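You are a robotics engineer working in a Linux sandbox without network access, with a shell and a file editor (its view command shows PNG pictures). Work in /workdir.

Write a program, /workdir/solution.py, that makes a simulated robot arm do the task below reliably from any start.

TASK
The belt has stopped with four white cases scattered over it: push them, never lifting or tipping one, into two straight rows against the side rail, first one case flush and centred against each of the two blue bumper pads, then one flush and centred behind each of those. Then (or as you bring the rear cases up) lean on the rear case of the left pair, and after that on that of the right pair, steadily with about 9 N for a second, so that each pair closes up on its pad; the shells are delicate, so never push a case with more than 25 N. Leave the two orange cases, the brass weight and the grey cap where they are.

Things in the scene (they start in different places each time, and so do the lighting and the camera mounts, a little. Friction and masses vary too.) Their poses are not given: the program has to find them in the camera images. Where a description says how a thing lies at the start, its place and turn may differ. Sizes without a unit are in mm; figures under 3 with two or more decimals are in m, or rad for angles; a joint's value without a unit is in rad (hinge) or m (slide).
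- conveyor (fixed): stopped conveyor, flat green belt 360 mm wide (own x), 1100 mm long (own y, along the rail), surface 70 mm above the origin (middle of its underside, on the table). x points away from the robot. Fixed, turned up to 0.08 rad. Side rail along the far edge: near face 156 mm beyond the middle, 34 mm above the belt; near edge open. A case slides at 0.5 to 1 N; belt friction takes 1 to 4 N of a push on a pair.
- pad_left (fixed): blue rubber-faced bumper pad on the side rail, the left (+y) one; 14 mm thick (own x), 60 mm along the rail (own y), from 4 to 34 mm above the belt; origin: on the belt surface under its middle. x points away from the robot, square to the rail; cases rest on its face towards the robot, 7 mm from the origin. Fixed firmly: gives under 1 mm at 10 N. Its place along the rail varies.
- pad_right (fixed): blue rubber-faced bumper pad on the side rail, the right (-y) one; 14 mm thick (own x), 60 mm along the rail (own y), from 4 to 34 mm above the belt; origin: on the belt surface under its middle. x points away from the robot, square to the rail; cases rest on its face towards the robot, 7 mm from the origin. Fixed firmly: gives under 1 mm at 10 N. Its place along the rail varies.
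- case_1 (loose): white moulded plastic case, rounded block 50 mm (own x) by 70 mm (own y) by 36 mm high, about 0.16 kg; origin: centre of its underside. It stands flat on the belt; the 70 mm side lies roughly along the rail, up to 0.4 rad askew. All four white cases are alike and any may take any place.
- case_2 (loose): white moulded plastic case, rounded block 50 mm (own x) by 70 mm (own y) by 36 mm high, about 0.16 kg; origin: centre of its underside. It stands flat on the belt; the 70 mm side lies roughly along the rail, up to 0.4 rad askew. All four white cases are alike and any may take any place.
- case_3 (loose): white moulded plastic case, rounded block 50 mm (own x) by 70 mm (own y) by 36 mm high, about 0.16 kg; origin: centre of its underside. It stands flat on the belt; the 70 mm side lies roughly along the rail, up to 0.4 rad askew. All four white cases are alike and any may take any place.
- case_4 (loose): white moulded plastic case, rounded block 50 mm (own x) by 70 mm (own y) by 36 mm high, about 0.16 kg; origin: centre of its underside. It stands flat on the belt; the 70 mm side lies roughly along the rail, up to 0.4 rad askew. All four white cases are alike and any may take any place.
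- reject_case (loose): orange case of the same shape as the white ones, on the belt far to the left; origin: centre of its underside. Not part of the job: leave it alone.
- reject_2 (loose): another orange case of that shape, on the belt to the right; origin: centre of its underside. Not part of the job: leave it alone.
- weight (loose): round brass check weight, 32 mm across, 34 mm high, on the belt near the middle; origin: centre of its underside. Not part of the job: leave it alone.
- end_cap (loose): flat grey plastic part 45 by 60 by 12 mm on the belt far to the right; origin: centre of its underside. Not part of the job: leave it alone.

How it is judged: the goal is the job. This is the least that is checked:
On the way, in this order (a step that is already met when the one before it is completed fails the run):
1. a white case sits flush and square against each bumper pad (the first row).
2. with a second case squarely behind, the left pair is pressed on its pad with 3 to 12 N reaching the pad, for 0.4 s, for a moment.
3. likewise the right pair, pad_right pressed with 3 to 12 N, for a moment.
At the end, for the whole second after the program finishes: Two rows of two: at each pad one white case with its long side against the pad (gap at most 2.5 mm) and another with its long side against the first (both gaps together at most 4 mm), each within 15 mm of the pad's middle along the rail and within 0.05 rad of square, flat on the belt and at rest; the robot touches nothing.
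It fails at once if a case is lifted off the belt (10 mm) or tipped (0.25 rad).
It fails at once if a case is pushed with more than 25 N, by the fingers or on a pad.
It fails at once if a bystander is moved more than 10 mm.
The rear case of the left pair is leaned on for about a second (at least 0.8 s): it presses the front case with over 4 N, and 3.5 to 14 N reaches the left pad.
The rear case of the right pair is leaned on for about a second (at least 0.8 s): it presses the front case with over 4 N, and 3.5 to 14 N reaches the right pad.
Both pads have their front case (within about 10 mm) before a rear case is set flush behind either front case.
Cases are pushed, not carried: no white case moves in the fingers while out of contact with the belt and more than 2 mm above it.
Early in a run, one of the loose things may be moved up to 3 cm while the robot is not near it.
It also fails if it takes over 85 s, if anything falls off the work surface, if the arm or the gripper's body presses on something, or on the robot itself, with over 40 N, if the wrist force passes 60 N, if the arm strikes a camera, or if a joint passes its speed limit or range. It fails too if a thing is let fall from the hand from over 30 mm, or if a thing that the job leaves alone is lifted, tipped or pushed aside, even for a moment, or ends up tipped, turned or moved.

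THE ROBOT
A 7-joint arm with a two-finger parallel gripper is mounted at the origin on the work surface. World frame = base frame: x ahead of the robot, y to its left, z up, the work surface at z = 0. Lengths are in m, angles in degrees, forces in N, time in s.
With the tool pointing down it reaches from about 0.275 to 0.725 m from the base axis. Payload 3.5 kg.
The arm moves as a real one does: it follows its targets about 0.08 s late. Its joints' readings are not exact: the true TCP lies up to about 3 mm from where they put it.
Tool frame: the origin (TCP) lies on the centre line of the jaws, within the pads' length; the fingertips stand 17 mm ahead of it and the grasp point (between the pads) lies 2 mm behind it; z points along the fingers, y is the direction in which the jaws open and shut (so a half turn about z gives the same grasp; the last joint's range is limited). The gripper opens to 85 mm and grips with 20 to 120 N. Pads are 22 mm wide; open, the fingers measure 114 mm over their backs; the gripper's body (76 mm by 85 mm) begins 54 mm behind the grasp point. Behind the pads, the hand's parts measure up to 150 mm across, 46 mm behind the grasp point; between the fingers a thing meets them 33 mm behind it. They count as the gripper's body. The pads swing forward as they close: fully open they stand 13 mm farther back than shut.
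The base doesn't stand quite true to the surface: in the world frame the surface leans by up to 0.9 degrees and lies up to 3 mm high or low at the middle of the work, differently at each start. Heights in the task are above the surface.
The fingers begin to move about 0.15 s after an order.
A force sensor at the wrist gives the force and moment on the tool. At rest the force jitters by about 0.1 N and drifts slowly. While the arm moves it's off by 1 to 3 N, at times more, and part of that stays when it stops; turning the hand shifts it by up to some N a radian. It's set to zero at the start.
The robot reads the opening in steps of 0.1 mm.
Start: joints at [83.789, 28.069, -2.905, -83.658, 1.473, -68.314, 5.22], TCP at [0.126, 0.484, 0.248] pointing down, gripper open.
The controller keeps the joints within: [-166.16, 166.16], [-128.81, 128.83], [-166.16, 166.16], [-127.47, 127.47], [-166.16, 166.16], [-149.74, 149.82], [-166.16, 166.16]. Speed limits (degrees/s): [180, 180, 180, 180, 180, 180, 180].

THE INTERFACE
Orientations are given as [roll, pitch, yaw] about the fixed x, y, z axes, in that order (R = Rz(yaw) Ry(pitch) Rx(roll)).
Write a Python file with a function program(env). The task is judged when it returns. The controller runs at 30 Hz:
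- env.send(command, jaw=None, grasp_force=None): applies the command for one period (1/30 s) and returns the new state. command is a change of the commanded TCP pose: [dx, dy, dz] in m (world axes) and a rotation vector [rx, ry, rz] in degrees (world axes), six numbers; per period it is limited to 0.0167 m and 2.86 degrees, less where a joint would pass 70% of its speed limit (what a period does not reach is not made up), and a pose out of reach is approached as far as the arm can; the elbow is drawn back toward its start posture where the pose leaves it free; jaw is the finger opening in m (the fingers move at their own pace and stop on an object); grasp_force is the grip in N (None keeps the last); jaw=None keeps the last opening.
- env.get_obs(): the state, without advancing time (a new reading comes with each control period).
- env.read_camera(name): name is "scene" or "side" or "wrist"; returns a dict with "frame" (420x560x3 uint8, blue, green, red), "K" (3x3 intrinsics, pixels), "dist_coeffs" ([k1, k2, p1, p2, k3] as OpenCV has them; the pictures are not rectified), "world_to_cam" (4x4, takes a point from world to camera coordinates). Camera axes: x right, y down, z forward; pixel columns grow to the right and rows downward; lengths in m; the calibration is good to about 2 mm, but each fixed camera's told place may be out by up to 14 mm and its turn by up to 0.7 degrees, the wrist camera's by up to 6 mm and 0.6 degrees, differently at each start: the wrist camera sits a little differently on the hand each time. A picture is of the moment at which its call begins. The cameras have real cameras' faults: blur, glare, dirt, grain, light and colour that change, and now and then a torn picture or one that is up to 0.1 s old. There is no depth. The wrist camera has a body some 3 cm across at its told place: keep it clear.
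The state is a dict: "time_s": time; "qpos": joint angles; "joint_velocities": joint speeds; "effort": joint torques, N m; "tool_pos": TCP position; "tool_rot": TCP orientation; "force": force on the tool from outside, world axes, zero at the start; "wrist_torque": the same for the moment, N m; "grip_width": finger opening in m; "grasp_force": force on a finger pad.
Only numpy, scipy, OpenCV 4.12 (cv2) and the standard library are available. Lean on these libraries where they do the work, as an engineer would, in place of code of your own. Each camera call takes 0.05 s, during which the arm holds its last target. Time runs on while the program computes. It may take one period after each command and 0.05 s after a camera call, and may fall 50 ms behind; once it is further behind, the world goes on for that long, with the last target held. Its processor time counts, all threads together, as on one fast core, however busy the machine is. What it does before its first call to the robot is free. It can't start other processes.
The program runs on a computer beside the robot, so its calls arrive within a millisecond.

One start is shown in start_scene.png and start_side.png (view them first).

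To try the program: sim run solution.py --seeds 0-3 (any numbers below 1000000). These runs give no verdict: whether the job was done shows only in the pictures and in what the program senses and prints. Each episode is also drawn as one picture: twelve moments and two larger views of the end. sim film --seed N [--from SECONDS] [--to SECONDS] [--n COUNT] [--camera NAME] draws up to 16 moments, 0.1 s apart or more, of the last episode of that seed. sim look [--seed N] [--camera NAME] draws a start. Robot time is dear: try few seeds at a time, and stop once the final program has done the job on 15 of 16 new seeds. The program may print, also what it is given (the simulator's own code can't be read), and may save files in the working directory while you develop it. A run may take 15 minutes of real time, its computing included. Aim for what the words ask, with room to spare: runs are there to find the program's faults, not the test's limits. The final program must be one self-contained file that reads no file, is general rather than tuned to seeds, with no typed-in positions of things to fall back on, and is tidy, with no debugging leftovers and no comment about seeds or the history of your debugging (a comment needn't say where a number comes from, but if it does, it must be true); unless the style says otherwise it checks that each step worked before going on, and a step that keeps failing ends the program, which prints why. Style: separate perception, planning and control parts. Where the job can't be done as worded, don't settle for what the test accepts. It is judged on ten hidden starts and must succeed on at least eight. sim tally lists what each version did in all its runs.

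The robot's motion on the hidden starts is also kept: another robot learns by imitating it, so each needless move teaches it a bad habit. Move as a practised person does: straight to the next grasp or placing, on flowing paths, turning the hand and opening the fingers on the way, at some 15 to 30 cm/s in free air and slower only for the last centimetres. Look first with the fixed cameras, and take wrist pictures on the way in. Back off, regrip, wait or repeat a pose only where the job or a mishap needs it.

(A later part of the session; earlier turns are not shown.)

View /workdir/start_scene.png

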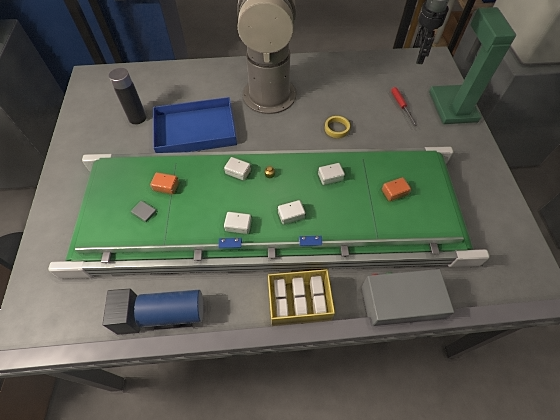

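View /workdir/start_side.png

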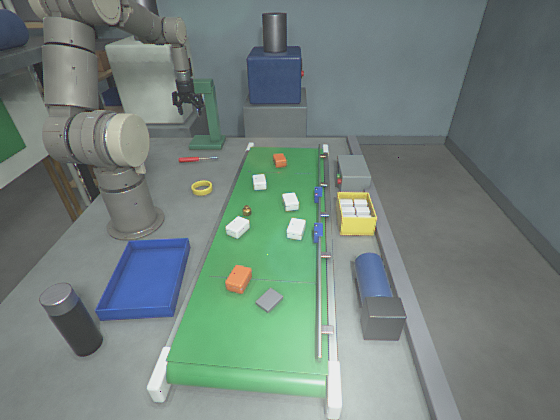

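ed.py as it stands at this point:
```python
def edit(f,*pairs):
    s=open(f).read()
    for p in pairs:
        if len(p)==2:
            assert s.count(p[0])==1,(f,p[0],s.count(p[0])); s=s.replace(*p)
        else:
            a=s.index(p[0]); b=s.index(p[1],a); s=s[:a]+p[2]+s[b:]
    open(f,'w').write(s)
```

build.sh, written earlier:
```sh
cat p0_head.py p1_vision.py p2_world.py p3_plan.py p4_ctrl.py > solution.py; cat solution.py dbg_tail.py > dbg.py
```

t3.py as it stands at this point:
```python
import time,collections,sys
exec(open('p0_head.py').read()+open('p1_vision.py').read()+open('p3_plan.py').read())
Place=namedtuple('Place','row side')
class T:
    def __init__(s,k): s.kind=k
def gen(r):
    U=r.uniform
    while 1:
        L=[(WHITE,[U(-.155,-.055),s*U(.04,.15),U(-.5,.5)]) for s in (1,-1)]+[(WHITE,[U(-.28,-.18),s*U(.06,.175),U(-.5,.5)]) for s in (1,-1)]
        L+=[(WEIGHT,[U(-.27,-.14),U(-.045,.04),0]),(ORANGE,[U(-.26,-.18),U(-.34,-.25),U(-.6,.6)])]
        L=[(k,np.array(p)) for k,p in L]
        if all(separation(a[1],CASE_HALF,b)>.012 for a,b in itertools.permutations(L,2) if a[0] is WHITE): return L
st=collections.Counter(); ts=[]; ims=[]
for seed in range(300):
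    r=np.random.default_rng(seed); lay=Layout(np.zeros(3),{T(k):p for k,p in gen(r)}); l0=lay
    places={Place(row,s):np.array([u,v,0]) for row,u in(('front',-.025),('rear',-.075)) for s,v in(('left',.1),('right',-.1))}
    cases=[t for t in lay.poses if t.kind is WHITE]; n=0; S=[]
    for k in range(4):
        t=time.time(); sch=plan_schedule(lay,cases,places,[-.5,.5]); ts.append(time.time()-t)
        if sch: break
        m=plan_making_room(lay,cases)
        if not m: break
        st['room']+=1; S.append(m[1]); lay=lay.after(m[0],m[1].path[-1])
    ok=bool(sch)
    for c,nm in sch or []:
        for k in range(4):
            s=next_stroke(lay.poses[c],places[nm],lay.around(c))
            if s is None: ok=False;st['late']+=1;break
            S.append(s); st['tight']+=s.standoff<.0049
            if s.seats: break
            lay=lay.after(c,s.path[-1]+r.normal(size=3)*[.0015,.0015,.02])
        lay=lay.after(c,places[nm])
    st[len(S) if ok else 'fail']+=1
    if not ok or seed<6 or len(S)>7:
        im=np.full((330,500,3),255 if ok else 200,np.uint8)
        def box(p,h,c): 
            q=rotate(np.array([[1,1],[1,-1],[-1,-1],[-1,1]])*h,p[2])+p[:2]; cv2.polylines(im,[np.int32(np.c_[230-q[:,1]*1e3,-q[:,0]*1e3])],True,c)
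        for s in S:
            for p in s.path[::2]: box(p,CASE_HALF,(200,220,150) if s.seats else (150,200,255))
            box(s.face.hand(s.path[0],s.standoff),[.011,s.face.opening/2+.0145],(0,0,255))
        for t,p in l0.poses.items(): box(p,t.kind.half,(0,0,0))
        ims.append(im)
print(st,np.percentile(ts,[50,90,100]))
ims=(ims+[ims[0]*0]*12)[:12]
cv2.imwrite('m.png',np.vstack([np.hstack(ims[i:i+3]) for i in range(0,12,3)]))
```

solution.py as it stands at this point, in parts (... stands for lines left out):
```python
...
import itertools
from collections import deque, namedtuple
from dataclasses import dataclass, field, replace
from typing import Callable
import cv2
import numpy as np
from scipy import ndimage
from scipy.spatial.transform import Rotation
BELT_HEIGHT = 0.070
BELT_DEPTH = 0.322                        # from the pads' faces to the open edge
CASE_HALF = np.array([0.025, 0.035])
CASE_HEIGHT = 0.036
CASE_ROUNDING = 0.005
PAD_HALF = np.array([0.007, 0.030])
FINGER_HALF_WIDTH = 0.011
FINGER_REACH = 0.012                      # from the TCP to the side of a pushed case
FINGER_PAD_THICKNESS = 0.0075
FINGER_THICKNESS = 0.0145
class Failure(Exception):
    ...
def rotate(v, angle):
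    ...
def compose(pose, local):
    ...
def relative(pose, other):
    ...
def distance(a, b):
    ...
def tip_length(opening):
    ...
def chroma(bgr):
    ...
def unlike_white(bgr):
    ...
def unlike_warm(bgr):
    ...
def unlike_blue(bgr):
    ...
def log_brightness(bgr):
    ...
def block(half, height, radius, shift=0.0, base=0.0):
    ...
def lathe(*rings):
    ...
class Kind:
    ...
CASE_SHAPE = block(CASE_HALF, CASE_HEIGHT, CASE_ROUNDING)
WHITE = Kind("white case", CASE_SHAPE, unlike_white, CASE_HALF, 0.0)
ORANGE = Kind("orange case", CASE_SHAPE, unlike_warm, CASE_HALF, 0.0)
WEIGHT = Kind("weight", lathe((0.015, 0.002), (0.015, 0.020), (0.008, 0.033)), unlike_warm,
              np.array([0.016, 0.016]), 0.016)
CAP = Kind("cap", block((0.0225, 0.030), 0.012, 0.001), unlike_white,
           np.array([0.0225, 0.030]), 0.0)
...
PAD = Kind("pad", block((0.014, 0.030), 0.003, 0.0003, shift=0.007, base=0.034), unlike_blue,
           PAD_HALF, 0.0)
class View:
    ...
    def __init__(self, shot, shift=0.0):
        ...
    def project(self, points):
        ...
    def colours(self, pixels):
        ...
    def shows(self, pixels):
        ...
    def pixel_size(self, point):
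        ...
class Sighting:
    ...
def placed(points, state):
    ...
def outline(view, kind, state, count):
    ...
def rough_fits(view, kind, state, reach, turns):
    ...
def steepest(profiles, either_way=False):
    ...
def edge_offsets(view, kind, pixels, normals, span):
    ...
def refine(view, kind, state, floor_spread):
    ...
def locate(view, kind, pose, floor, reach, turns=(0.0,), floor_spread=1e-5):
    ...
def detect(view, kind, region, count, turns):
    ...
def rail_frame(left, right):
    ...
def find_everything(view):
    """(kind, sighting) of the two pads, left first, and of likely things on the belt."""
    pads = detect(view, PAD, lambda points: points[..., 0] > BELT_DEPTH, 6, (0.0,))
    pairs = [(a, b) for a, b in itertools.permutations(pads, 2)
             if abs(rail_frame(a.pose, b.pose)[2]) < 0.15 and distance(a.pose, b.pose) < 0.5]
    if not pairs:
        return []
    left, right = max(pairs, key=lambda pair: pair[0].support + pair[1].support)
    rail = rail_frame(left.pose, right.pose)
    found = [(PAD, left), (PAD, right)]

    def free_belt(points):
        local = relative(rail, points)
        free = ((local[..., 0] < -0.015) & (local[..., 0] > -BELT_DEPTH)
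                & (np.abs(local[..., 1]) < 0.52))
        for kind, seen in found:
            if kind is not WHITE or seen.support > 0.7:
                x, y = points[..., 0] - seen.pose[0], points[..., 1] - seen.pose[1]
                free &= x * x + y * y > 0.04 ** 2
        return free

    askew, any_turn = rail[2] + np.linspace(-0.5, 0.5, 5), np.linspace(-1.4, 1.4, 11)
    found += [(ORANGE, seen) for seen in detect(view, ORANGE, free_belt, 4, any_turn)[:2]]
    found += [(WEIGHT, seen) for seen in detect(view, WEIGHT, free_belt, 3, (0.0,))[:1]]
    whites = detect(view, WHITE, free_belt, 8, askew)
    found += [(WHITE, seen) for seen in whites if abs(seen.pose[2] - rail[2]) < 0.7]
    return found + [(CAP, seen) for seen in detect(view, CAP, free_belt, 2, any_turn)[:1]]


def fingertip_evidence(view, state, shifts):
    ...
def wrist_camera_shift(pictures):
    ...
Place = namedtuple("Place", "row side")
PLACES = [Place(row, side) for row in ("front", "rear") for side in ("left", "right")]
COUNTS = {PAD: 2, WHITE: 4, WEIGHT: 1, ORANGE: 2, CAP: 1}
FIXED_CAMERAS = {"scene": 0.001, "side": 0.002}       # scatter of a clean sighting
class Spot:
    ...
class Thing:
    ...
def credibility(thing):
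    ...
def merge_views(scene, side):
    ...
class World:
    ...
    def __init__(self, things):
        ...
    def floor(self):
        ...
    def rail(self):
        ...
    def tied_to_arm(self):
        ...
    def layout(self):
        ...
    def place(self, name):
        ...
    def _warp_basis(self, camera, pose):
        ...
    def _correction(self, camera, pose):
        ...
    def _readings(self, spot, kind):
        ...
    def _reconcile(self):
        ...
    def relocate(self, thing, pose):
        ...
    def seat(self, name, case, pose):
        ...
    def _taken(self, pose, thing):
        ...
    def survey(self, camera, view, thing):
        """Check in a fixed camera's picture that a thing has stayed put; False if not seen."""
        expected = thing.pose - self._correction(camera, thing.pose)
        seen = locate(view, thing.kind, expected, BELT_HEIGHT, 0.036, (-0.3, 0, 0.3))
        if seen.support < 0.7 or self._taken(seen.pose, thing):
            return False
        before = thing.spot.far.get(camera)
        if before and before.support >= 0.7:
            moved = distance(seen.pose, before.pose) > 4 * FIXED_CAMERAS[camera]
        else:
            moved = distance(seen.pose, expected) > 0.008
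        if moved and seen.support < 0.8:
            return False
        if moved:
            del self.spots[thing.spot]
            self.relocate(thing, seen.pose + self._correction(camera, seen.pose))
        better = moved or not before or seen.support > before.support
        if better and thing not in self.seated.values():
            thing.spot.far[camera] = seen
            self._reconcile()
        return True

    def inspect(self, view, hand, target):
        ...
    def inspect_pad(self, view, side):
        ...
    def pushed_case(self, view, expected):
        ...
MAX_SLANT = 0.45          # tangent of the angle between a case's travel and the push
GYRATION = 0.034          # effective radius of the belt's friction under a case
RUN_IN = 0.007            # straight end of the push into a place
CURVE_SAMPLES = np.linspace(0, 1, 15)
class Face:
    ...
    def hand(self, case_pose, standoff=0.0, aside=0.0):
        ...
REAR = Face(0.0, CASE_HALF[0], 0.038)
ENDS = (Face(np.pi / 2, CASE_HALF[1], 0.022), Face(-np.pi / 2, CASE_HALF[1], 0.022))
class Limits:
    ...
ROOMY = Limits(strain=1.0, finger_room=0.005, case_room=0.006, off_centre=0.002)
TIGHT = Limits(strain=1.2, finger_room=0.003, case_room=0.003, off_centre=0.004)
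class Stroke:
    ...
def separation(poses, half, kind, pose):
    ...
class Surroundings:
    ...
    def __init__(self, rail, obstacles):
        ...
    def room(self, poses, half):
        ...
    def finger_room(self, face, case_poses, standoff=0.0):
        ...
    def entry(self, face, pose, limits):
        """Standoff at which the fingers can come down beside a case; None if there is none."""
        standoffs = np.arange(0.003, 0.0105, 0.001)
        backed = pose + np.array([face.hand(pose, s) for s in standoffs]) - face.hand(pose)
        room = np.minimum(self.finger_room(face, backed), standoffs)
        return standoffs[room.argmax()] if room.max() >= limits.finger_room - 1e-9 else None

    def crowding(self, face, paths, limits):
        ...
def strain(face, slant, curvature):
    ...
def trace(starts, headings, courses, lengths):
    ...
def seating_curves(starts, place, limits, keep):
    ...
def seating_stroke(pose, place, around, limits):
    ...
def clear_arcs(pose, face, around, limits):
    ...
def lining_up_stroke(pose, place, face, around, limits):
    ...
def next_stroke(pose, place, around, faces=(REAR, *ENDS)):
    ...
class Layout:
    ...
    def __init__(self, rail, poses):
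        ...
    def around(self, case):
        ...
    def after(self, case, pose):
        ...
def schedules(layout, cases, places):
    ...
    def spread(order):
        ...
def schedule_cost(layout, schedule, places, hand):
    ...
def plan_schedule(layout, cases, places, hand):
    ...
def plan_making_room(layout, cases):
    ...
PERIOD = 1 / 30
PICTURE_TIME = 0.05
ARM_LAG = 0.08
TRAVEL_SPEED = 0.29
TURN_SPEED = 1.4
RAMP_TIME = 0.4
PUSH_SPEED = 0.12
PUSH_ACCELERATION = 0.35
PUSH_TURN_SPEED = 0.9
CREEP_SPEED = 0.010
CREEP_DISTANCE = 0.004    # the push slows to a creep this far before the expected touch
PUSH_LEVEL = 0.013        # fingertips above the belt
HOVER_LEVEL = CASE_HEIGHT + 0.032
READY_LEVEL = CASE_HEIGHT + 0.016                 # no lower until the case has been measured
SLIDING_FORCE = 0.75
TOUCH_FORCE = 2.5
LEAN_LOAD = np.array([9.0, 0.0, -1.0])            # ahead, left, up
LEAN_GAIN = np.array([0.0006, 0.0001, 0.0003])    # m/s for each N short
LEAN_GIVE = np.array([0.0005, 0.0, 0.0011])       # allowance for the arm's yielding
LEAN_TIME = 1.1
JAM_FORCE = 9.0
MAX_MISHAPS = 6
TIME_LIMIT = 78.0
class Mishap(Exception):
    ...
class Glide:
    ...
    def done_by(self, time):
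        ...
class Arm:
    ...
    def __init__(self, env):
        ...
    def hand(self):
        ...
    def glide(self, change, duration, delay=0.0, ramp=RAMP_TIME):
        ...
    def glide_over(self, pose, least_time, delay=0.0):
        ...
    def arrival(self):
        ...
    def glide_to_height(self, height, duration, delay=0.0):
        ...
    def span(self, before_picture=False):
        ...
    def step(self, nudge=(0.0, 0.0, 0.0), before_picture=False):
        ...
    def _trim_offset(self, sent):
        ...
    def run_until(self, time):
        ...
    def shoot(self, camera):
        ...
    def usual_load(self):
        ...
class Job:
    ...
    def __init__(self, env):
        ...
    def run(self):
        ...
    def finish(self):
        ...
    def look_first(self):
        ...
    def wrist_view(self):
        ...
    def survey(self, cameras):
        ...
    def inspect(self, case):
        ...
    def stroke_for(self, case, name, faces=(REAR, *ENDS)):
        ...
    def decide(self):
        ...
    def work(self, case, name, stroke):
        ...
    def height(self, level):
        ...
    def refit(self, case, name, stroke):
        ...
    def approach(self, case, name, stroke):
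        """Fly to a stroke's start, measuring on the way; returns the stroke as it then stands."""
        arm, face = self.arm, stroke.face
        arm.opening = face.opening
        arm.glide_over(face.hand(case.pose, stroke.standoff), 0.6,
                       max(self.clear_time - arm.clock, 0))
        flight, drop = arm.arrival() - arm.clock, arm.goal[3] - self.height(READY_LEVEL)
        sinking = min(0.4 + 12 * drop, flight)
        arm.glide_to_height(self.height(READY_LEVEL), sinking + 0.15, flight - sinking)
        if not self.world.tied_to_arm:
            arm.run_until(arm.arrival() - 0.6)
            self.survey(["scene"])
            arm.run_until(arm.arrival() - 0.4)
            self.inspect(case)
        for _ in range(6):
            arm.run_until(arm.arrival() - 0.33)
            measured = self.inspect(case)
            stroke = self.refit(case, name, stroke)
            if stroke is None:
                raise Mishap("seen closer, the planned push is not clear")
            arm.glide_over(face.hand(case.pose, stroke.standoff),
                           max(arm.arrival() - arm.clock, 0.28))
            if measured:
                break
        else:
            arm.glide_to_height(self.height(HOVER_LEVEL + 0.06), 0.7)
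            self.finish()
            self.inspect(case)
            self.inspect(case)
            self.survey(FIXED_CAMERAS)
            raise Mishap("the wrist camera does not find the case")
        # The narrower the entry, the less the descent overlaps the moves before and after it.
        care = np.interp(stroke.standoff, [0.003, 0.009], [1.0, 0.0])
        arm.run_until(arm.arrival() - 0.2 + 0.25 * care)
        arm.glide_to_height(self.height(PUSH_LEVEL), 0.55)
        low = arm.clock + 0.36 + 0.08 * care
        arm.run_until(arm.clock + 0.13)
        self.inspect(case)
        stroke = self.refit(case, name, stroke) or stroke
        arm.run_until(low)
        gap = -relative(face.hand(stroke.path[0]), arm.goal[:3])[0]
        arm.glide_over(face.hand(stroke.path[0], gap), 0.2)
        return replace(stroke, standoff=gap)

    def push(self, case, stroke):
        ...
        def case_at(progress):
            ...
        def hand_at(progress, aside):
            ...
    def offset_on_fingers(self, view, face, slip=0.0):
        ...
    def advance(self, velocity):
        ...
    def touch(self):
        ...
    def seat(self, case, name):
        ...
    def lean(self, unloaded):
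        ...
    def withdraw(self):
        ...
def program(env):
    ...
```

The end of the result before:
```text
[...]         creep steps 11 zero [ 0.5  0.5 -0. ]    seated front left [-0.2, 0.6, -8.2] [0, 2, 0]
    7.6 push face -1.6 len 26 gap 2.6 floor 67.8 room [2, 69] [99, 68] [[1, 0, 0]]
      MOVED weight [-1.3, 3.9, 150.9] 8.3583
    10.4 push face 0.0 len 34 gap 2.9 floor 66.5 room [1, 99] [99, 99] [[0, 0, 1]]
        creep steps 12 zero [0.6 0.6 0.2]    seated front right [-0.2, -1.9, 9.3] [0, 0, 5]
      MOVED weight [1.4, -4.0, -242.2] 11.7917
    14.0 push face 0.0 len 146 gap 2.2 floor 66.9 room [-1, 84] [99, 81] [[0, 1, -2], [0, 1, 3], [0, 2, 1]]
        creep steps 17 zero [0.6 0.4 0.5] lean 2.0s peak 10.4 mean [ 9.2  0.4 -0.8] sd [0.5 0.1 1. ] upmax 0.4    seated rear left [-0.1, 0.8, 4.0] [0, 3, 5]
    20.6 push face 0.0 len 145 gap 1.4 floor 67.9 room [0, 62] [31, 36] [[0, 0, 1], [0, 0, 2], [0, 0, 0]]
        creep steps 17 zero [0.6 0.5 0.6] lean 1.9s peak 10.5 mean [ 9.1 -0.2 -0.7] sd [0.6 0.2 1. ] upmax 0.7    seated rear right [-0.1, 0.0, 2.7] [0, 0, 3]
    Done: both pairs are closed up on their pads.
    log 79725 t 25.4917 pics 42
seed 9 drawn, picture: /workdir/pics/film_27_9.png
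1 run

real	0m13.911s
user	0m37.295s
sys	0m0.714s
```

```bash
cd /workdir; cat > t10.py <<'E'
import pickle,sys
from solution import *
D=pickle.load(open(f'runs/{sys.argv[1]}.pkl','rb')); L=D['log']; fl=D['ev'][1][-1]
for i in range(1,len(L)):
    if L[i][0]=='push' and L[i-1][0]!='push':
        c=[c for c in D['shots'] if c['name']=='wrist' and c['obs']['time_s']<L[i][2]['time_s']][-1]
        H=lambda o:np.r_[o['tool_pos'][:2],np.radians(o['tool_rot'][2])]
        h=H(L[i][2]); f=min((REAR,*ENDS),key=lambda f:abs(f.turn-h[2]))
        s=locate(View(c,D['shift']),WHITE,compose(h,[f.depth+.017,0,-f.turn]),fl,.012,floor_spread=.004)
        def tip(o): return o['tool_pos']+Rotation.from_euler('xyz',o['tool_rot'],degrees=True).apply([0,0,.016])
        print(' '.join('%.0f:%.1f'%((tip(o)[2]-fl)*1e3,-relative(f.hand(s.pose),tip(o))[0]*1e3) for _,_,o in L[i-12:i+9]))
E
python3 t10.py 79725; echo; python3 t10.py 23041;echo;  python3 t10.py 90717
```

```text
56:1.4 56:1.3 56:0.9 55:1.0 55:1.2 50:0.7 48:0.9 44:0.3 39:0.0 33:0.7 27:1.9 22:2.9 19:3.6 16:4.0 15:3.8 14:3.1 15:1.8 15:-0.1 16:-2.3 16:-4.9 17:-8.0
54:3.3 54:2.7 54:2.4 54:2.3 54:2.2 49:2.4 46:2.5 43:2.2 38:1.9 32:2.1 26:2.7 20:3.3 17:3.7 14:3.9 13:3.6 13:2.8 13:1.4 14:-0.2 14:-2.1 14:-4.4 15:-7.4
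56:2.9 56:2.6 55:2.8 54:3.0 53:2.9 48:1.2 44:1.4 40:0.9 35:0.9 29:1.7 23:3.0 18:4.1 14:4.7 12:5.0 10:4.9 10:4.7 10:3.1 11:0.9 12:-1.4 13:-4.3 13:-7.4
52:3.1 51:3.4 51:3.4 51:3.2 50:2.5 45:0.1 42:0.1 39:-0.5 34:-0.5 29:-0.1 23:1.1 19:1.8 16:2.5 13:3.0 12:3.0 11:3.1 11:2.4 12:0.3 12:-1.9 13:-4.5 13:-7.6
53:1.5 53:1.5 52:1.3 52:1.1 51:0.7 45:0.2 42:0.8 39:0.5 34:0.4 28:1.1 23:1.9 19:2.4 16:2.9 14:3.1 13:3.0 12:2.7 12:1.9 12:-0.0 13:-2.4 13:-5.2 14:-8.2

80:-4.3 74:1.7 71:3.5 69:5.2 67:6.8 65:8.2 62:9.2 52:10.0 48:9.6 44:10.0 40:10.2 33:9.9 28:9.5 23:9.2 19:9.0 17:8.5 16:8.0 15:7.4 16:6.2 16:4.1 16:1.2
69:-4.7 68:-3.4 65:-0.1 64:0.5 63:1.2 62:1.9 60:2.7 57:3.8 48:6.0 44:6.7 41:5.9 36:5.2 30:5.7 25:6.3 21:6.6 17:6.5 14:6.1 13:5.7 12:4.6 12:1.9 12:-1.1
61:14.6 60:14.0 57:13.6 56:13.1 55:12.8 54:12.5 53:12.2 52:11.8 45:9.8 41:10.1 38:9.2 33:8.8 27:9.6 21:10.7 17:11.6 13:11.6 11:11.2 10:10.4 9:7.9 10:4.8 11:1.3
68:-39.2 67:-31.4 64:-12.5 63:-9.1 62:-5.2 60:-0.8 59:2.0 57:4.5 49:6.7 45:7.0 41:6.0 36:5.7 30:6.5 25:7.1 21:7.4 17:7.5 15:7.2 13:7.0 12:6.1 11:3.4 12:0.2
66:-17.3 62:-4.5 61:-1.5 60:0.2 58:2.7 57:5.1 56:6.7 54:7.2 46:7.3 42:8.0 39:7.4 33:7.4 28:8.2 23:8.8 19:9.0 16:9.0 13:8.9 11:8.6 11:6.6 11:3.4 11:-0.1

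70:14.2 68:13.5 66:11.3 64:9.4 62:8.4 59:7.7 58:6.8 51:7.0 47:8.2 44:7.9 39:7.6 33:8.2 28:9.0 23:9.8 20:10.3 17:10.2 16:9.6 15:8.4 16:5.9 16:2.9 17:-0.3
66:26.3 66:24.7 63:22.2 62:20.6 61:19.4 60:17.8 58:15.7 56:13.7 51:11.0 48:10.6 44:10.5 39:10.5 32:10.4 26:10.4 21:10.4 17:10.0 15:9.1 13:7.5 13:5.3 13:2.6 13:-0.3
69:-1.7 68:-0.4 65:3.3 64:4.1 63:4.3 62:4.7 60:5.6 58:7.0 50:9.0 47:8.9 43:7.3 38:6.4 32:7.0 26:7.9 22:8.5 18:8.7 15:9.1 12:8.7 11:6.4 12:3.5 12:0.3
67:-23.4 66:-18.3 62:-6.3 61:-4.2 60:-2.0 59:0.6 58:2.2 56:3.7 47:7.4 43:8.3 39:7.9 34:8.0 28:8.6 23:9.0 19:9.2 16:9.2 13:8.9 12:8.4 11:6.4 11:3.2 12:-0.0
62:-4.4 59:2.5 58:4.8 57:5.2 55:6.0 54:7.2 53:7.8 51:8.1 44:9.4 41:9.9 38:9.5 33:9.2 27:9.5 22:9.9 18:10.1 15:10.0 12:9.4 11:8.7 10:7.2 10:4.4 11:1.0
```

```bash
cd /workdir; export OMP_NUM_THREADS=1; python3 - <<'E'
from ed import edit
edit('p4_ctrl.py',("        # The narrower the entry","        self.inspect(case)\n        stroke = self.refit(case, name, stroke) or",'''        # The narrower the entry, the later and the slower the descent.
        care = np.interp(stroke.standoff, [0.004, 0.009], [1.0, 0.0])
        descent = 0.55 + 0.5 * care
        arm.run_until(arm.arrival() - 0.2 + 0.05 * care)
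        arm.glide_to_height(self.height(PUSH_LEVEL), descent)
        low = arm.clock + 0.68 * descent
        arm.run_until(arm.clock + 0.13)
'''))
edit('p3_plan.py',("np.arange(0.003, 0.0105, 0.001)","np.arange(0.004, 0.0105, 0.001)"),("backed), standoffs)","backed), standoffs - 0.001)"))
edit('p1_vision.py',("CAP, free_belt, 2","CAP, free_belt, 3"))
edit('p2_world.py',("        if before and before.support >= 0.7:","        if moved and seen",'''        reference = before.pose if before and before.support >= 0.7 else expected
        moved = distance(seen.pose, reference) > 0.007
'''))
t=open('t3.py').read().replace("CASE_HALF,b)","CASE_HALF,*b)").replace("for k,p in gen(r)}","for k,p in gen(r)+[(PAD,np.array([.007,v,0])) for v in(.1,-.1)]}").replace("s.standoff<.0049","s.standoff<.0059"); open('t3.py','w').write(t)
E
sh build.sh; python3 t3.py; sed 's/np.arange(0.004, 0.0105, 0.001)/np.array([0.004])/; s/room.max() >= limits.finger_room - 1e-9/room.max() >= 0.0029/' dbg.py > inj.py; sim run inj.py --seeds 9 | grep -v creep; python3 t10.py 79725; awk 'length>100' solution.py; sed -n '/^Place = /,/^# Planning/p;/^# Control/,$p' solution.py
```

```text
Counter({5: 138, 4: 92, 6: 55, 7: 14, 'room': 8, 'fail': 1, 'tight': np.int64(0)}) [0.12603283 0.30404799 1.72256207]
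seed 9: ran (26.96 s, 0.42 s of it while the program computed)
  peaks (forces smoothed over 0.04 s; joint_speed as a share of its limit): {'wrist_N': 11.58, 'joint_speed': 0.44}
  printed:
    shift [2.1, 3.0, -3.5] t 0.4583
    4.1 push face 0.0 len 51 gap 3.9 floor 68.1 room [3, 65] [99, 65] [[0, 1, 3], [0, 2, 2]]
    7.7 push face -1.6 len 26 gap 3.7 floor 68.1 room [4, 69] [99, 69] [[0, 1, 2]]
    10.6 push face 0.0 len 35 gap 4.0 floor 66.6 room [4, 99] [99, 99] [[0, 0, 2]]
    14.2 push face 0.0 len 146 gap 3.3 floor 66.8 room [3, 84] [99, 81] [[0, 0, 3], [0, 0, 1], [0, 1, 2]]
    20.8 push face 0.0 len 145 gap 2.8 floor 67.9 room [2, 63] [31, 36] [[0, 0, 0], [0, 0, 2], [0, 0, 1]]
    Done: both pairs are closed up on their pads.
    log 79725 t 25.6583 pics 42
seed 9 drawn, picture: /workdir/pics/film_28_9.png
1 run
52:1.7 51:1.6 48:2.1 46:2.7 44:3.2 41:3.6 39:3.8 36:4.0 34:4.0 32:3.9 30:3.8 28:3.8 26:3.8 24:3.8 22:3.7 21:3.2 19:2.7 17:2.1 16:0.4 15:-2.0 15:-5.0
50:3.3 49:3.3 47:3.4 45:3.5 43:3.7 40:3.8 38:3.9 36:3.9 33:3.8 31:3.8 29:3.7 27:3.7 25:3.6 23:3.6 21:3.5 20:3.2 18:2.3 17:0.9 16:-0.8 15:-3.1 14:-5.8
51:2.3 49:2.8 46:3.3 43:3.8 41:4.2 38:4.4 36:4.4 33:4.4 31:4.4 29:4.3 27:4.3 25:4.2 23:4.3 21:4.3 19:4.2 17:4.3 15:4.2 13:2.9 12:0.6 12:-2.0 12:-5.1
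47:2.1 45:2.4 43:2.7 41:3.0 39:3.3 37:3.4 34:3.5 32:3.5 30:3.5 28:3.5 26:3.5 24:3.5 22:3.5 21:3.5 19:3.4 17:3.4 15:3.6 14:2.8 13:0.6 12:-2.2 12:-5.5
48:2.0 46:2.0 44:2.1 42:2.3 39:2.6 37:2.8 35:2.9 33:2.9 31:2.9 29:2.9 27:2.9 25:2.9 23:2.9 21:2.9 19:2.9 18:2.6 16:2.7 15:2.3 14:0.3 13:-2.5 13:-5.9
Place = namedtuple("Place", "row side")
PLACES = [Place(row, side) for row in ("front", "rear") for side in ("left", "right")]
COUNTS = {PAD: 2, WHITE: 4, WEIGHT: 1, ORANGE: 2, CAP: 1}
FIXED_CAMERAS = {"scene": 0.001, "side": 0.002}       # scatter of a clean sighting


@dataclass(eq=False)
class Spot:
    """One resting place of a thing, as the cameras saw it."""
    far: dict = field(default_factory=dict)           # fixed camera's name -> sighting
    glimpses: list = field(default_factory=list)      # poses from wrist pictures
    near: np.ndarray = None                           # the last glimpse that was borne out


@dataclass(eq=False)
class Thing:
    kind: Kind
    spot: Spot
    pose: np.ndarray = None


def credibility(thing):
    """Glare can bleach a coloured thing but not colour a white one, so colour counts more."""
    evidence = sum(seen.support ** 2 for seen in thing.spot.far.values())
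    return evidence * (1 if thing.kind in (WHITE, CAP) else 3)


def merge_views(scene, side):
    """Things from the two fixed cameras' findings, whose frames differ by a shift."""
    gaps = [a.pose[:2] - b.pose[:2] for kind, a in scene for other, b in side
            if kind is other and distance(a.pose, b.pose) < 0.055]
    shift = np.median(gaps, axis=0) if gaps else np.zeros(2)
    things = [Thing(kind, Spot({"scene": seen}), seen.pose) for kind, seen in scene]
    for kind, seen in side:
        twins = [t for t in things[:len(scene)]
                 if t.kind is kind and distance(t.pose, seen.pose[:2] + shift) < 0.04]
        if twins:
            twins[0].spot.far.setdefault("side", seen)
        else:
            things.append(Thing(kind, Spot({"side": seen}), seen.pose + [*shift, 0]))
    kept = []
    for thing in sorted(things, key=credibility, reverse=True):
        wanted = sum(t.kind is thing.kind for t in kept) < COUNTS[thing.kind]
        if wanted and all(distance(thing.pose, t.pose) > 0.03 for t in kept):
            kept.append(thing)
    for kind in (PAD, WHITE, WEIGHT, ORANGE):
        count = sum(t.kind is kind for t in kept)
        if count < COUNTS[kind]:
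            raise Failure(f"the fixed cameras show {count} of {COUNTS[kind]}: {kind.name}")
    return kept


class World:
    """Best estimate of the belt. Wrist pictures tie the fixed cameras to the arm's frame."""

    def __init__(self, things):
        self.things = things
        self.cases = [t for t in things if t.kind is WHITE]
        left, right = sorted((t for t in things if t.kind is PAD), key=lambda t: -t.pose[1])
        self.pads = {"left": left, "right": right}
        self.spots = {t.spot: t.kind for t in things}
        self.middle = np.mean([t.pose[:2] for t in self.cases], axis=0)
        self.warp = np.zeros(10)
        self.floors = [BELT_HEIGHT]
        self.seated = {}
        self._reconcile()

    @property
    def floor(self):
        return np.clip(np.median(self.floors[-5:]), BELT_HEIGHT - 0.008, BELT_HEIGHT + 0.008)

    @property
    def rail(self):
        return rail_frame(self.pads["left"].pose, self.pads["right"].pose)

    @property
    def tied_to_arm(self):
        return any(spot.near is not None for spot in self.spots)

    def layout(self):
        return Layout(self.rail, {t: t.pose for t in self.things})

    def place(self, name):
        """Pose of a case that sits in the named place."""
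        pose = compose(self.pads[name.side].pose, [-PAD_HALF[0] - CASE_HALF[0], 0, 0])
        if name.row == "front":
            return pose
        front = self.seated.get(Place("front", name.side))
        ahead, aside, _ = relative(pose, front.pose if front else pose)
        return compose(pose, [ahead - 2 * CASE_HALF[0], aside / 2, 0])

    def _warp_basis(self, camera, pose):
        """Change of a sighted pose with each fixed camera's shift, turn and two scales."""
        x, y = pose[:2] - self.middle
        own = np.array([[1, 0, -y, x, 0], [0, 1, x, 0, y], [0, 0, 1, 0, 0]])
        return np.hstack([own * (name == camera) for name in FIXED_CAMERAS])

    def _correction(self, camera, pose):
        return self._warp_basis(camera, pose) @ self.warp

    def _readings(self, spot, kind):
        """(pose, warp basis, scatter) of the fixed cameras' sightings of a spot."""
        for camera, seen in spot.far.items():
            scatter = FIXED_CAMERAS[camera] * (1 + 30 * (1 - seen.support) ** 2)
            end_on = kind is PAD and camera == "side"
            yield seen.pose, self._warp_basis(camera, seen.pose), scatter * (4 if end_on else 1)

    def _reconcile(self):
        """Refit the fixed cameras' warps to all that was seen twice, then the things' poses."""
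        rows, gaps = [np.zeros((2, 10))], [np.zeros(2)]
        for spot, kind in self.spots.items():
            readings = list(self._readings(spot, kind))
            if spot.near is not None:
                readings.append((spot.near, np.zeros((3, 10)), 0.0012 if kind is WHITE else 0.004))
            for (a, basis_a, s), (b, basis_b, t) in itertools.combinations(readings, 2):
                rows.append((basis_a - basis_b)[:2] / np.hypot(s, t))
                gaps.append((b - a)[:2] / np.hypot(s, t))
        rows, gaps = np.array(rows), np.array(gaps)
        prior = np.diag(np.array([0.012, 0.012, 0.007, 0.015, 0.01,
                                  0.012, 0.015, 0.01, 0.02, 0.03]) ** -2.0)
        trust = np.ones(len(rows))
        for _ in range(8):
            self.warp = np.linalg.solve(np.einsum("n,nki,nkj->ij", trust, rows, rows) + prior,
                                        np.einsum("n,nki,nk->i", trust, rows, gaps))
            trust = 1 / (1 + ((rows @ self.warp - gaps) ** 2).sum(1) / 6)
        for thing in self.things:
            if thing.spot.near is not None:
                thing.pose = thing.spot.near
            elif thing.spot.far:
                poses, bases, scatters = map(np.array, zip(*self._readings(thing.spot, thing.kind)))
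                poses = poses + bases @ self.warp
                thing.pose = np.append(np.average(poses[:, :2], 0, scatters ** -3.0),
                                       poses[scatters.argmin(), 2])
        for pad in self.pads.values():
            pad.pose = np.append(pad.pose[:2], self.rail[2])

    def relocate(self, thing, pose):
        """The thing now rests at about `pose`."""
        thing.pose, thing.spot = pose, Spot()
        self.spots[thing.spot] = thing.kind
        self.seated = {name: case for name, case in self.seated.items() if case is not thing}

    def seat(self, name, case, pose):
        case.spot.near = pose
        self.seated[name] = case
        self._reconcile()

    def _taken(self, pose, thing):
        return any(distance(pose, t.pose) < 0.025 for t in self.things if t is not thing)

    def survey(self, camera, view, thing):
        """Check in a fixed camera's picture that a thing has stayed put; False if not seen."""
        expected = thing.pose - self._correction(camera, thing.pose)
        seen = locate(view, thing.kind, expected, BELT_HEIGHT, 0.036, (-0.3, 0, 0.3))
        if seen.support < 0.7 or self._taken(seen.pose, thing):
            return False
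        before = thing.spot.far.get(camera)
        reference = before.pose if before and before.support >= 0.7 else expected
        moved = distance(seen.pose, reference) > 0.007
        if moved and seen.support < 0.8:
            return False
        if moved:
            del self.spots[thing.spot]
            self.relocate(thing, seen.pose + self._correction(camera, seen.pose))
        better = moved or not before or seen.support > before.support
        if better and thing not in self.seated.values():
            thing.spot.far[camera] = seen
            self._reconcile()
        return True

    def inspect(self, view, hand, target):
        """Measure what a wrist picture shows; returns whether the target's pose is borne out.

        A picture may be old or torn, so a glimpse counts only if something else agrees.
        """
        confirmed = False
        for thing in self.things:
            in_view = (view.shows(view.project(np.append(thing.pose[:2], self.floor + 0.02)))
                       and relative(hand, thing.pose)[0] > 0)
            if thing.kind in (PAD, CAP) or thing in self.seated.values() or not in_view:
                continue
            if thing is target:
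                turns = self.rail[2] - thing.pose[2] + np.linspace(-0.6, 0.6, 7)
                seen = locate(view, WHITE, thing.pose, self.floor, 0.048, turns, 0.004)
            else:
                seen = locate(view, thing.kind, thing.pose, self.floor, 0.036)
            if seen.support < (0.55 if thing is target else 0.7) or self._taken(seen.pose, thing):
                continue
            if any(distance(seen.pose, p) < 0.003 for p in [thing.pose, *thing.spot.glimpses[-2:]]):
                thing.spot.near = seen.pose
                if thing is target:
                    confirmed = True
                    self.floors.append(seen.floor)
            thing.spot.glimpses.append(seen.pose)
        self._reconcile()
        return confirmed

    def inspect_pad(self, view, side):
        """Measure a pad in a wrist picture taken at rest."""
        pad = self.pads[side]
        seen = locate(view, PAD, pad.pose, self.floor, 0.016, floor_spread=0.003)
        if seen.support > 0.75:
            pad.spot.near = seen.pose
            self._reconcile()

    def pushed_case(self, view, expected):
        """Pose of the case at the fingers, or None if the picture does not show it well."""
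        seen = locate(view, WHITE, expected, self.floor, 0.012, (-0.15, 0, 0.15), 0.003)
        return seen.pose if seen.support > 0.45 and seen.spread < 0.002 else None


# ======================================================================================
# Planning
# Control
# ======================================================================================

PERIOD = 1 / 30
PICTURE_TIME = 0.05
ARM_LAG = 0.08
TRAVEL_SPEED = 0.29
TURN_SPEED = 1.4
RAMP_TIME = 0.4
PUSH_SPEED = 0.12
PUSH_ACCELERATION = 0.35
PUSH_TURN_SPEED = 0.9
CREEP_SPEED = 0.010
CREEP_DISTANCE = 0.004    # the push slows to a creep this far before the expected touch
PUSH_LEVEL = 0.013        # fingertips above the belt
HOVER_LEVEL = CASE_HEIGHT + 0.032
READY_LEVEL = CASE_HEIGHT + 0.016                 # no lower until the case has been measured
SLIDING_FORCE = 0.75
TOUCH_FORCE = 2.5
LEAN_LOAD = np.array([9.0, 0.0, -1.0])            # ahead, left, up
LEAN_GAIN = np.array([0.0006, 0.0001, 0.0003])    # m/s for each N short
LEAN_GIVE = np.array([0.0005, 0.0, 0.0011])       # allowance for the arm's yielding
LEAN_TIME = 1.1
JAM_FORCE = 9.0
MAX_MISHAPS = 6
TIME_LIMIT = 78.0


class Mishap(Exception):
    """A step went wrong in a way that another try may mend."""


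@dataclass
class Glide:
    """A change of pose that speeds up smoothly, cruises and slows down again."""
    start: float
    duration: float
    change: np.ndarray
    ramp: float

    def done_by(self, time):
        ramp = min(self.ramp, self.duration / 2)
        elapsed = min(max(time - self.start, 0.0), self.duration)
        edge = min(elapsed, self.duration - elapsed)
        ramping = min(edge, ramp)
        way = edge - (ramping + ramp / np.pi * np.sin(np.pi * ramping / ramp)) / 2
        share = way / (self.duration - ramp)
        return self.change * (share if edge == elapsed else 1 - share)


class Arm:
    """Moves the downward-pointing hand, (x, y, yaw, z), as a sum of overlapping glides."""

    def __init__(self, env):
        self.env = env
        self.state = env.get_obs()
        self.clock = 0.0
        self.glides = []
        self.opening = None
        # Where the hand will be once the glides are over.
        self.goal = np.append(self.hand, self.state["tool_pos"][2])
        self.loads = deque(maxlen=24)
        self._trail = deque([np.append(self.state["time_s"], self.state["tool_pos"])], maxlen=6)
        self._offsets = []
        self._trim = np.zeros(3)
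        self._owed = np.zeros(4)
        self._late = 0.0

    @property
    def hand(self):
        return np.append(self.state["tool_pos"][:2], np.radians(self.state["tool_rot"][2]))

    def glide(self, change, duration, delay=0.0, ramp=RAMP_TIME):
        self.glides.append(Glide(self.clock + delay, duration, np.array(change, float), ramp))
        self.goal = self.goal + change

    def glide_over(self, pose, least_time, delay=0.0):
        """Glide level to a planar pose."""
        x, y, turn = pose - self.goal[:3]
        travel = np.hypot(x, y) / TRAVEL_SPEED
        cruise = max(travel, abs(turn) / TURN_SPEED)
        ramp = max(RAMP_TIME, 0.7 * travel ** 0.5)
        duration = max(least_time, cruise + min(cruise ** 0.5, ramp))
        self.glide([x, y, turn, 0], duration, delay, ramp)

    def arrival(self):
        """The time at which the level glides are all but over."""
        time = self.clock
        while True:
            left = sum((np.abs(g.change - g.done_by(time)) for g in self.glides), np.zeros(4))
            if np.hypot(left[0], left[1]) + 0.03 * left[2] < 0.001:
                return time
            time += PERIOD

    def glide_to_height(self, height, duration, delay=0.0):
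        self.glide([0, 0, 0, height - self.goal[3]], duration, delay)

    def span(self, before_picture=False):
        """Time of motion that the next step covers; the steps round a picture share its hold."""
        return PERIOD + self._late + before_picture * PICTURE_TIME / 2

    def step(self, nudge=(0.0, 0.0, 0.0), before_picture=False):
        """One control period: the glides' progress plus a planar nudge."""
        then, self.clock, self._late = self.clock, self.clock + self.span(before_picture), 0.0
        self.goal = self.goal + np.append(nudge, 0)
        self._owed[:3] += nudge
        for glide in self.glides:
            self._owed += glide.done_by(self.clock) - glide.done_by(then)
        self.glides = [g for g in self.glides if g.start + g.duration > self.clock]
        x, y, turn, z = self._owed
        sent = self._owed / max(1, np.linalg.norm([x, y, z]) / 0.0165, abs(turn) / 0.0495)
        self._owed -= sent
        self.state = self.env.send([*sent[[0, 1, 3]], 0, 0, np.degrees(sent[2])], jaw=self.opening)
        force = self.state["force"]
        self.loads.append(-np.append(rotate(force, -self.hand[2]), force[2]))
        self._trim_offset(sent[[0, 1, 3]])

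    def _trim_offset(self, sent):
        """Take out the steady offset between the commanded and the measured position."""
        now = self.state["time_s"]
        self._trail.append(np.append(now, self._trail[-1][1:] + sent))
        times, *axes = np.transpose(self._trail)
        if self.clock > 0.3 and 0.03 < np.linalg.norm(sent) / PERIOD < 0.15:
            due = [np.interp(now - ARM_LAG, times, axis) for axis in axes]
            self._offsets.append(self.state["tool_pos"] - due)
        if self._offsets:
            change = np.clip(np.mean(self._offsets, 0) - self._trim, -0.0004, 0.0004)
            self._trim += change
            self._owed[[0, 1, 3]] -= change

    def run_until(self, time):
        while self.clock < time:
            self.step()

    def shoot(self, camera):
        self.state = self.env.get_obs()
        self._late = PICTURE_TIME / 2
        return self.env.read_camera(camera)

    def usual_load(self):
        """Typical force of the hand lately (ahead, left, up), the sensor's offset included."""
        return np.median(self.loads, axis=0)


class Job:
    """Carries the strokes out and checks each."""

    def __init__(self, env):
        self.arm = Arm(env)
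        self.world = None
        self.schedule = []
        self.wrist_shift = np.zeros(3)
        self.clear_time = 0.0             # when the rising fingers are about to clear the cases

    def run(self):
        self.look_first()
        mishaps = 0
        while len(self.world.seated) < len(PLACES):
            if self.arm.state["time_s"] > TIME_LIMIT:
                raise Failure("out of time")
            try:
                self.work(*self.decide())
            except Mishap as mishap:
                print(f"Trying again: {mishap}")
                mishaps += 1
                if mishaps > MAX_MISHAPS:
                    raise Failure(f"too many mishaps, the last being: {mishap}") from None
        self.finish()

    def finish(self):
        while self.arm.glides:
            self.arm.step()

    def look_first(self):
        arm = self.arm
        for tries_left in (2, 1, 0):
            views = [View(arm.shoot(camera)) for camera in FIXED_CAMERAS]
            try:
                self.world = World(merge_views(*map(find_everything, views)))
                break
            except Failure:
                if not tries_left:
                    raise
        self.wrist_shift = wrist_camera_shift([(View(arm.shoot("wrist")), arm.state)
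                                               for _ in range(2)])

    def wrist_view(self):
        return View(self.arm.shoot("wrist"), self.wrist_shift)

    def survey(self, cameras):
        """Look with fixed cameras, on the move, for anything that has been shifted."""
        views = {}
        for camera in cameras:
            self.arm.step(before_picture=True)
            views[camera] = View(self.arm.shoot(camera))
        things = [t for t in self.world.things
                  if t.kind is not PAD and distance(t.pose, self.arm.hand) > 0.055]
        for number, thing in enumerate(things, 1):
            for camera, view in views.items():
                if self.world.survey(camera, view, thing):
                    break
            if number % 3 == 0:
                self.arm.step()

    def inspect(self, case):
        self.arm.step(before_picture=True)
        confirmed = self.world.inspect(self.wrist_view(), self.arm.hand, case)
        self.arm.step()
        return confirmed

    def stroke_for(self, case, name, faces=(REAR, *ENDS)):
        world = self.world
        return next_stroke(case.pose, world.place(name), world.layout().around(case), faces)

    def decide(self):
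        """The next (case, place name, stroke); the name is None for a stroke that makes room."""
        world = self.world
        places = {name: world.place(name) for name in PLACES if name not in world.seated}
        free = [case for case in world.cases if case not in world.seated.values()]
        self.schedule = [(case, name) for case, name in self.schedule if name in places]
        stroke = len(self.schedule) == len(places) and self.stroke_for(*self.schedule[0])
        if stroke:
            return *self.schedule[0], stroke
        self.schedule = plan_schedule(world.layout(), free, places, self.arm.hand) or []
        if self.schedule:
            return *self.schedule[0], self.stroke_for(*self.schedule[0])
        loosening = plan_making_room(world.layout(), free)
        if not loosening:
            raise Failure("there is no clear way to push the remaining cases")
        return loosening[0], None, loosening[1]

    def work(self, case, name, stroke):
        stroke = self.approach(case, name, stroke)
        try:
            self.push(case, stroke)
            if stroke.seats:
                self.seat(case, name)
        finally:
            self.withdraw()

    def height(self, level):
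        return self.world.floor + level + tip_length(self.arm.opening)

    def refit(self, case, name, stroke):
        """The stroke planned afresh from what has been measured since."""
        if name is None:
            return replace(stroke, path=compose(case.pose, relative(stroke.path[0], stroke.path)))
        return self.stroke_for(case, name, (stroke.face,))

    def approach(self, case, name, stroke):
        """Fly to a stroke's start, measuring on the way; returns the stroke as it then stands."""
        arm, face = self.arm, stroke.face
        arm.opening = face.opening
        arm.glide_over(face.hand(case.pose, stroke.standoff), 0.6,
                       max(self.clear_time - arm.clock, 0))
        flight, drop = arm.arrival() - arm.clock, arm.goal[3] - self.height(READY_LEVEL)
        sinking = min(0.4 + 12 * drop, flight)
        arm.glide_to_height(self.height(READY_LEVEL), sinking + 0.15, flight - sinking)
        if not self.world.tied_to_arm:
            arm.run_until(arm.arrival() - 0.6)
            self.survey(["scene"])
            arm.run_until(arm.arrival() - 0.4)
            self.inspect(case)
        for _ in range(6):
            arm.run_until(arm.arrival() - 0.33)
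            measured = self.inspect(case)
            stroke = self.refit(case, name, stroke)
            if stroke is None:
                raise Mishap("seen closer, the planned push is not clear")
            arm.glide_over(face.hand(case.pose, stroke.standoff),
                           max(arm.arrival() - arm.clock, 0.28))
            if measured:
                break
        else:
            arm.glide_to_height(self.height(HOVER_LEVEL + 0.06), 0.7)
            self.finish()
            self.inspect(case)
            self.inspect(case)
            self.survey(FIXED_CAMERAS)
            raise Mishap("the wrist camera does not find the case")
        # The narrower the entry, the later and the slower the descent.
        care = np.interp(stroke.standoff, [0.004, 0.009], [1.0, 0.0])
        descent = 0.55 + 0.5 * care
        arm.run_until(arm.arrival() - 0.2 + 0.05 * care)
        arm.glide_to_height(self.height(PUSH_LEVEL), descent)
        low = arm.clock + 0.68 * descent
        arm.run_until(arm.clock + 0.13)
        self.inspect(case)
        stroke = self.refit(case, name, stroke) or stroke
        arm.run_until(low)
        gap = -relative(face.hand(stroke.path[0]), arm.goal[:3])[0]
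        arm.glide_over(face.hand(stroke.path[0], gap), 0.2)
        return replace(stroke, standoff=gap)

    def push(self, case, stroke):
        """Steer a case along a stroke, making up for any slip that the wrist camera shows."""
        arm, face, path = self.arm, stroke.face, stroke.path
        if stroke.seats:
            path = np.vstack([path, compose(path[-1], [stroke.run_in - CREEP_DISTANCE, 0, 0])])
        marks = np.append(0, np.cumsum(np.hypot(*np.diff(path[:, :2], axis=0).T) + 1e-6))
        bends = np.abs(np.gradient(path[:, 2], marks))

        def case_at(progress):
            return np.array([np.interp(progress, marks, column) for column in path.T])

        def hand_at(progress, aside):
            return face.hand(case_at(progress), max(-progress, 0), aside)

        progress, speed, aside, slip = -stroke.standoff, 0.0, 0.0, 0.0
        next_picture = 0.015
        try:
            while progress < marks[-1]:
                picture = next_picture < progress < marks[-1] - 0.006
                span, left = arm.span(picture), marks[-1] - progress
                braking = CREEP_SPEED + min(np.sqrt(PUSH_ACCELERATION * left),
                                            5 * left if stroke.seats else np.inf)
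                turning = PUSH_TURN_SPEED / np.interp(progress + 0.005, marks, bends).clip(1, 40)
                speed = min(speed + PUSH_ACCELERATION * span, PUSH_SPEED, braking, turning)
                before = hand_at(progress, aside)
                progress += speed * span
                aside += np.clip(slip - aside, -0.2 * speed * span, 0.2 * speed * span)
                arm.step(hand_at(progress, aside) - before, picture)
                resistance = arm.loads[-1][0] - arm.usual_load()[0]
                if stroke.seats and left < 0.006 and resistance > TOUCH_FORCE:
                    break
                if resistance > JAM_FORCE:
                    raise Mishap("the case met something on its way")
                if picture:
                    next_picture = progress + np.clip(left / 2, 0.02, 0.05)
                    offset = self.offset_on_fingers(self.wrist_view(), face, slip)
                    if offset is not None:
                        slip = offset[1]
                        if abs(slip) > 0.014 or abs(offset[2]) > 0.25:
                            raise Mishap("the case slipped off the fingers")
        finally:
            self.world.relocate(case, case_at(progress))

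    def offset_on_fingers(self, view, face, slip=0.0):
        """The pushed case's pose against a central one, in the hand's axes; None if unseen."""
        central = compose(self.arm.hand, [face.depth + FINGER_REACH, 0, 0])
        seen = self.world.pushed_case(view, compose(central, [0, slip, -face.turn]))
        return None if seen is None else relative(central, seen + [0, 0, face.turn])

    def advance(self, velocity):
        """One period at a velocity given in the hand's axes (ahead, left, up)."""
        step = np.multiply(velocity, PERIOD)
        self.arm.glide([*rotate(step, self.arm.goal[2]), 0, step[2]], PERIOD)
        self.arm.step()

    def touch(self):
        """Creep on until the case stops; returns what the sensor would read without load."""
        felt = 0
        for _ in range(int((CREEP_DISTANCE + 0.015) / (CREEP_SPEED * PERIOD))):
            sliding = self.arm.usual_load()
            felt = felt + 1 if self.arm.loads[-1][0] - sliding[0] > TOUCH_FORCE else 0
            if felt == 2:
                return sliding - [SLIDING_FORCE, 0, 0]
            self.advance([0 if felt else CREEP_SPEED, 0, 0])
        raise Mishap("the case met nothing where its place should be")

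    def seat(self, case, name):
        """Bring a case home by feel, check where it sits, and lean on it if it is a rear one."""
        unloaded = self.touch()
        for _ in range(3):
            view = self.wrist_view()
            offset = self.offset_on_fingers(view, REAR)
            if offset is not None:
                break
        else:
            raise Mishap("the wrist camera does not show the seated case")
        if name.row == "front":
            self.world.inspect_pad(view, name.side)
        case.pose = compose(self.arm.hand, [REAR.depth + FINGER_REACH, *offset[1:]])
        error = relative(self.world.place(name), case.pose)
        if np.any(np.abs(error) > [0.006 if name.row == "front" else 0.003, 0.009, 0.04]):
            raise Mishap(f"the {name.side} {name.row} case is off by {np.round(error, 3)}")
        if name.row == "rear":
            self.lean(unloaded)
        self.world.seat(name, case, case.pose)

    def lean(self, unloaded):
        """Hold the leaning force steady for about a second.

        As the arm yields, the fingers drag the case down onto the belt, whose friction would
        then take up much of the push, so the force is kept level as well.
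        """
        held, loads = 0.0, self.arm.loads
        self.arm.glide([*rotate(LEAN_GIVE, self.arm.goal[2]), 0, LEAN_GIVE[2]], 0.35)
        for _ in range(int(5 / PERIOD)):
            shortfall = LEAN_LOAD - (loads[-1] - unloaded)
            steady = abs(shortfall[0]) < 1.8 and abs(shortfall[2]) < 3.0
            held = held + PERIOD if steady else 0.0
            if held >= LEAN_TIME:
                return
            self.advance(np.clip(LEAN_GAIN * shortfall, -CREEP_SPEED, CREEP_SPEED))
        raise Mishap("the leaning force did not settle")

    def withdraw(self):
        """Ease off the case and rise, looking round meanwhile; the next move blends in."""
        arm = self.arm
        arm.glide([*rotate([-0.005, 0.0], arm.goal[2]), 0, 0], 0.28)
        arm.glide_to_height(self.height(HOVER_LEVEL), 0.55, 0.12)
        self.clear_time = arm.clock + 0.25
        self.survey(FIXED_CAMERAS)


def program(env):
    job = Job(env)
    try:
        job.run()
        print("Done: both pairs are closed up on their pads.")
    except Failure as failure:
        job.finish()
        print(f"Stopped: {failure}")
```

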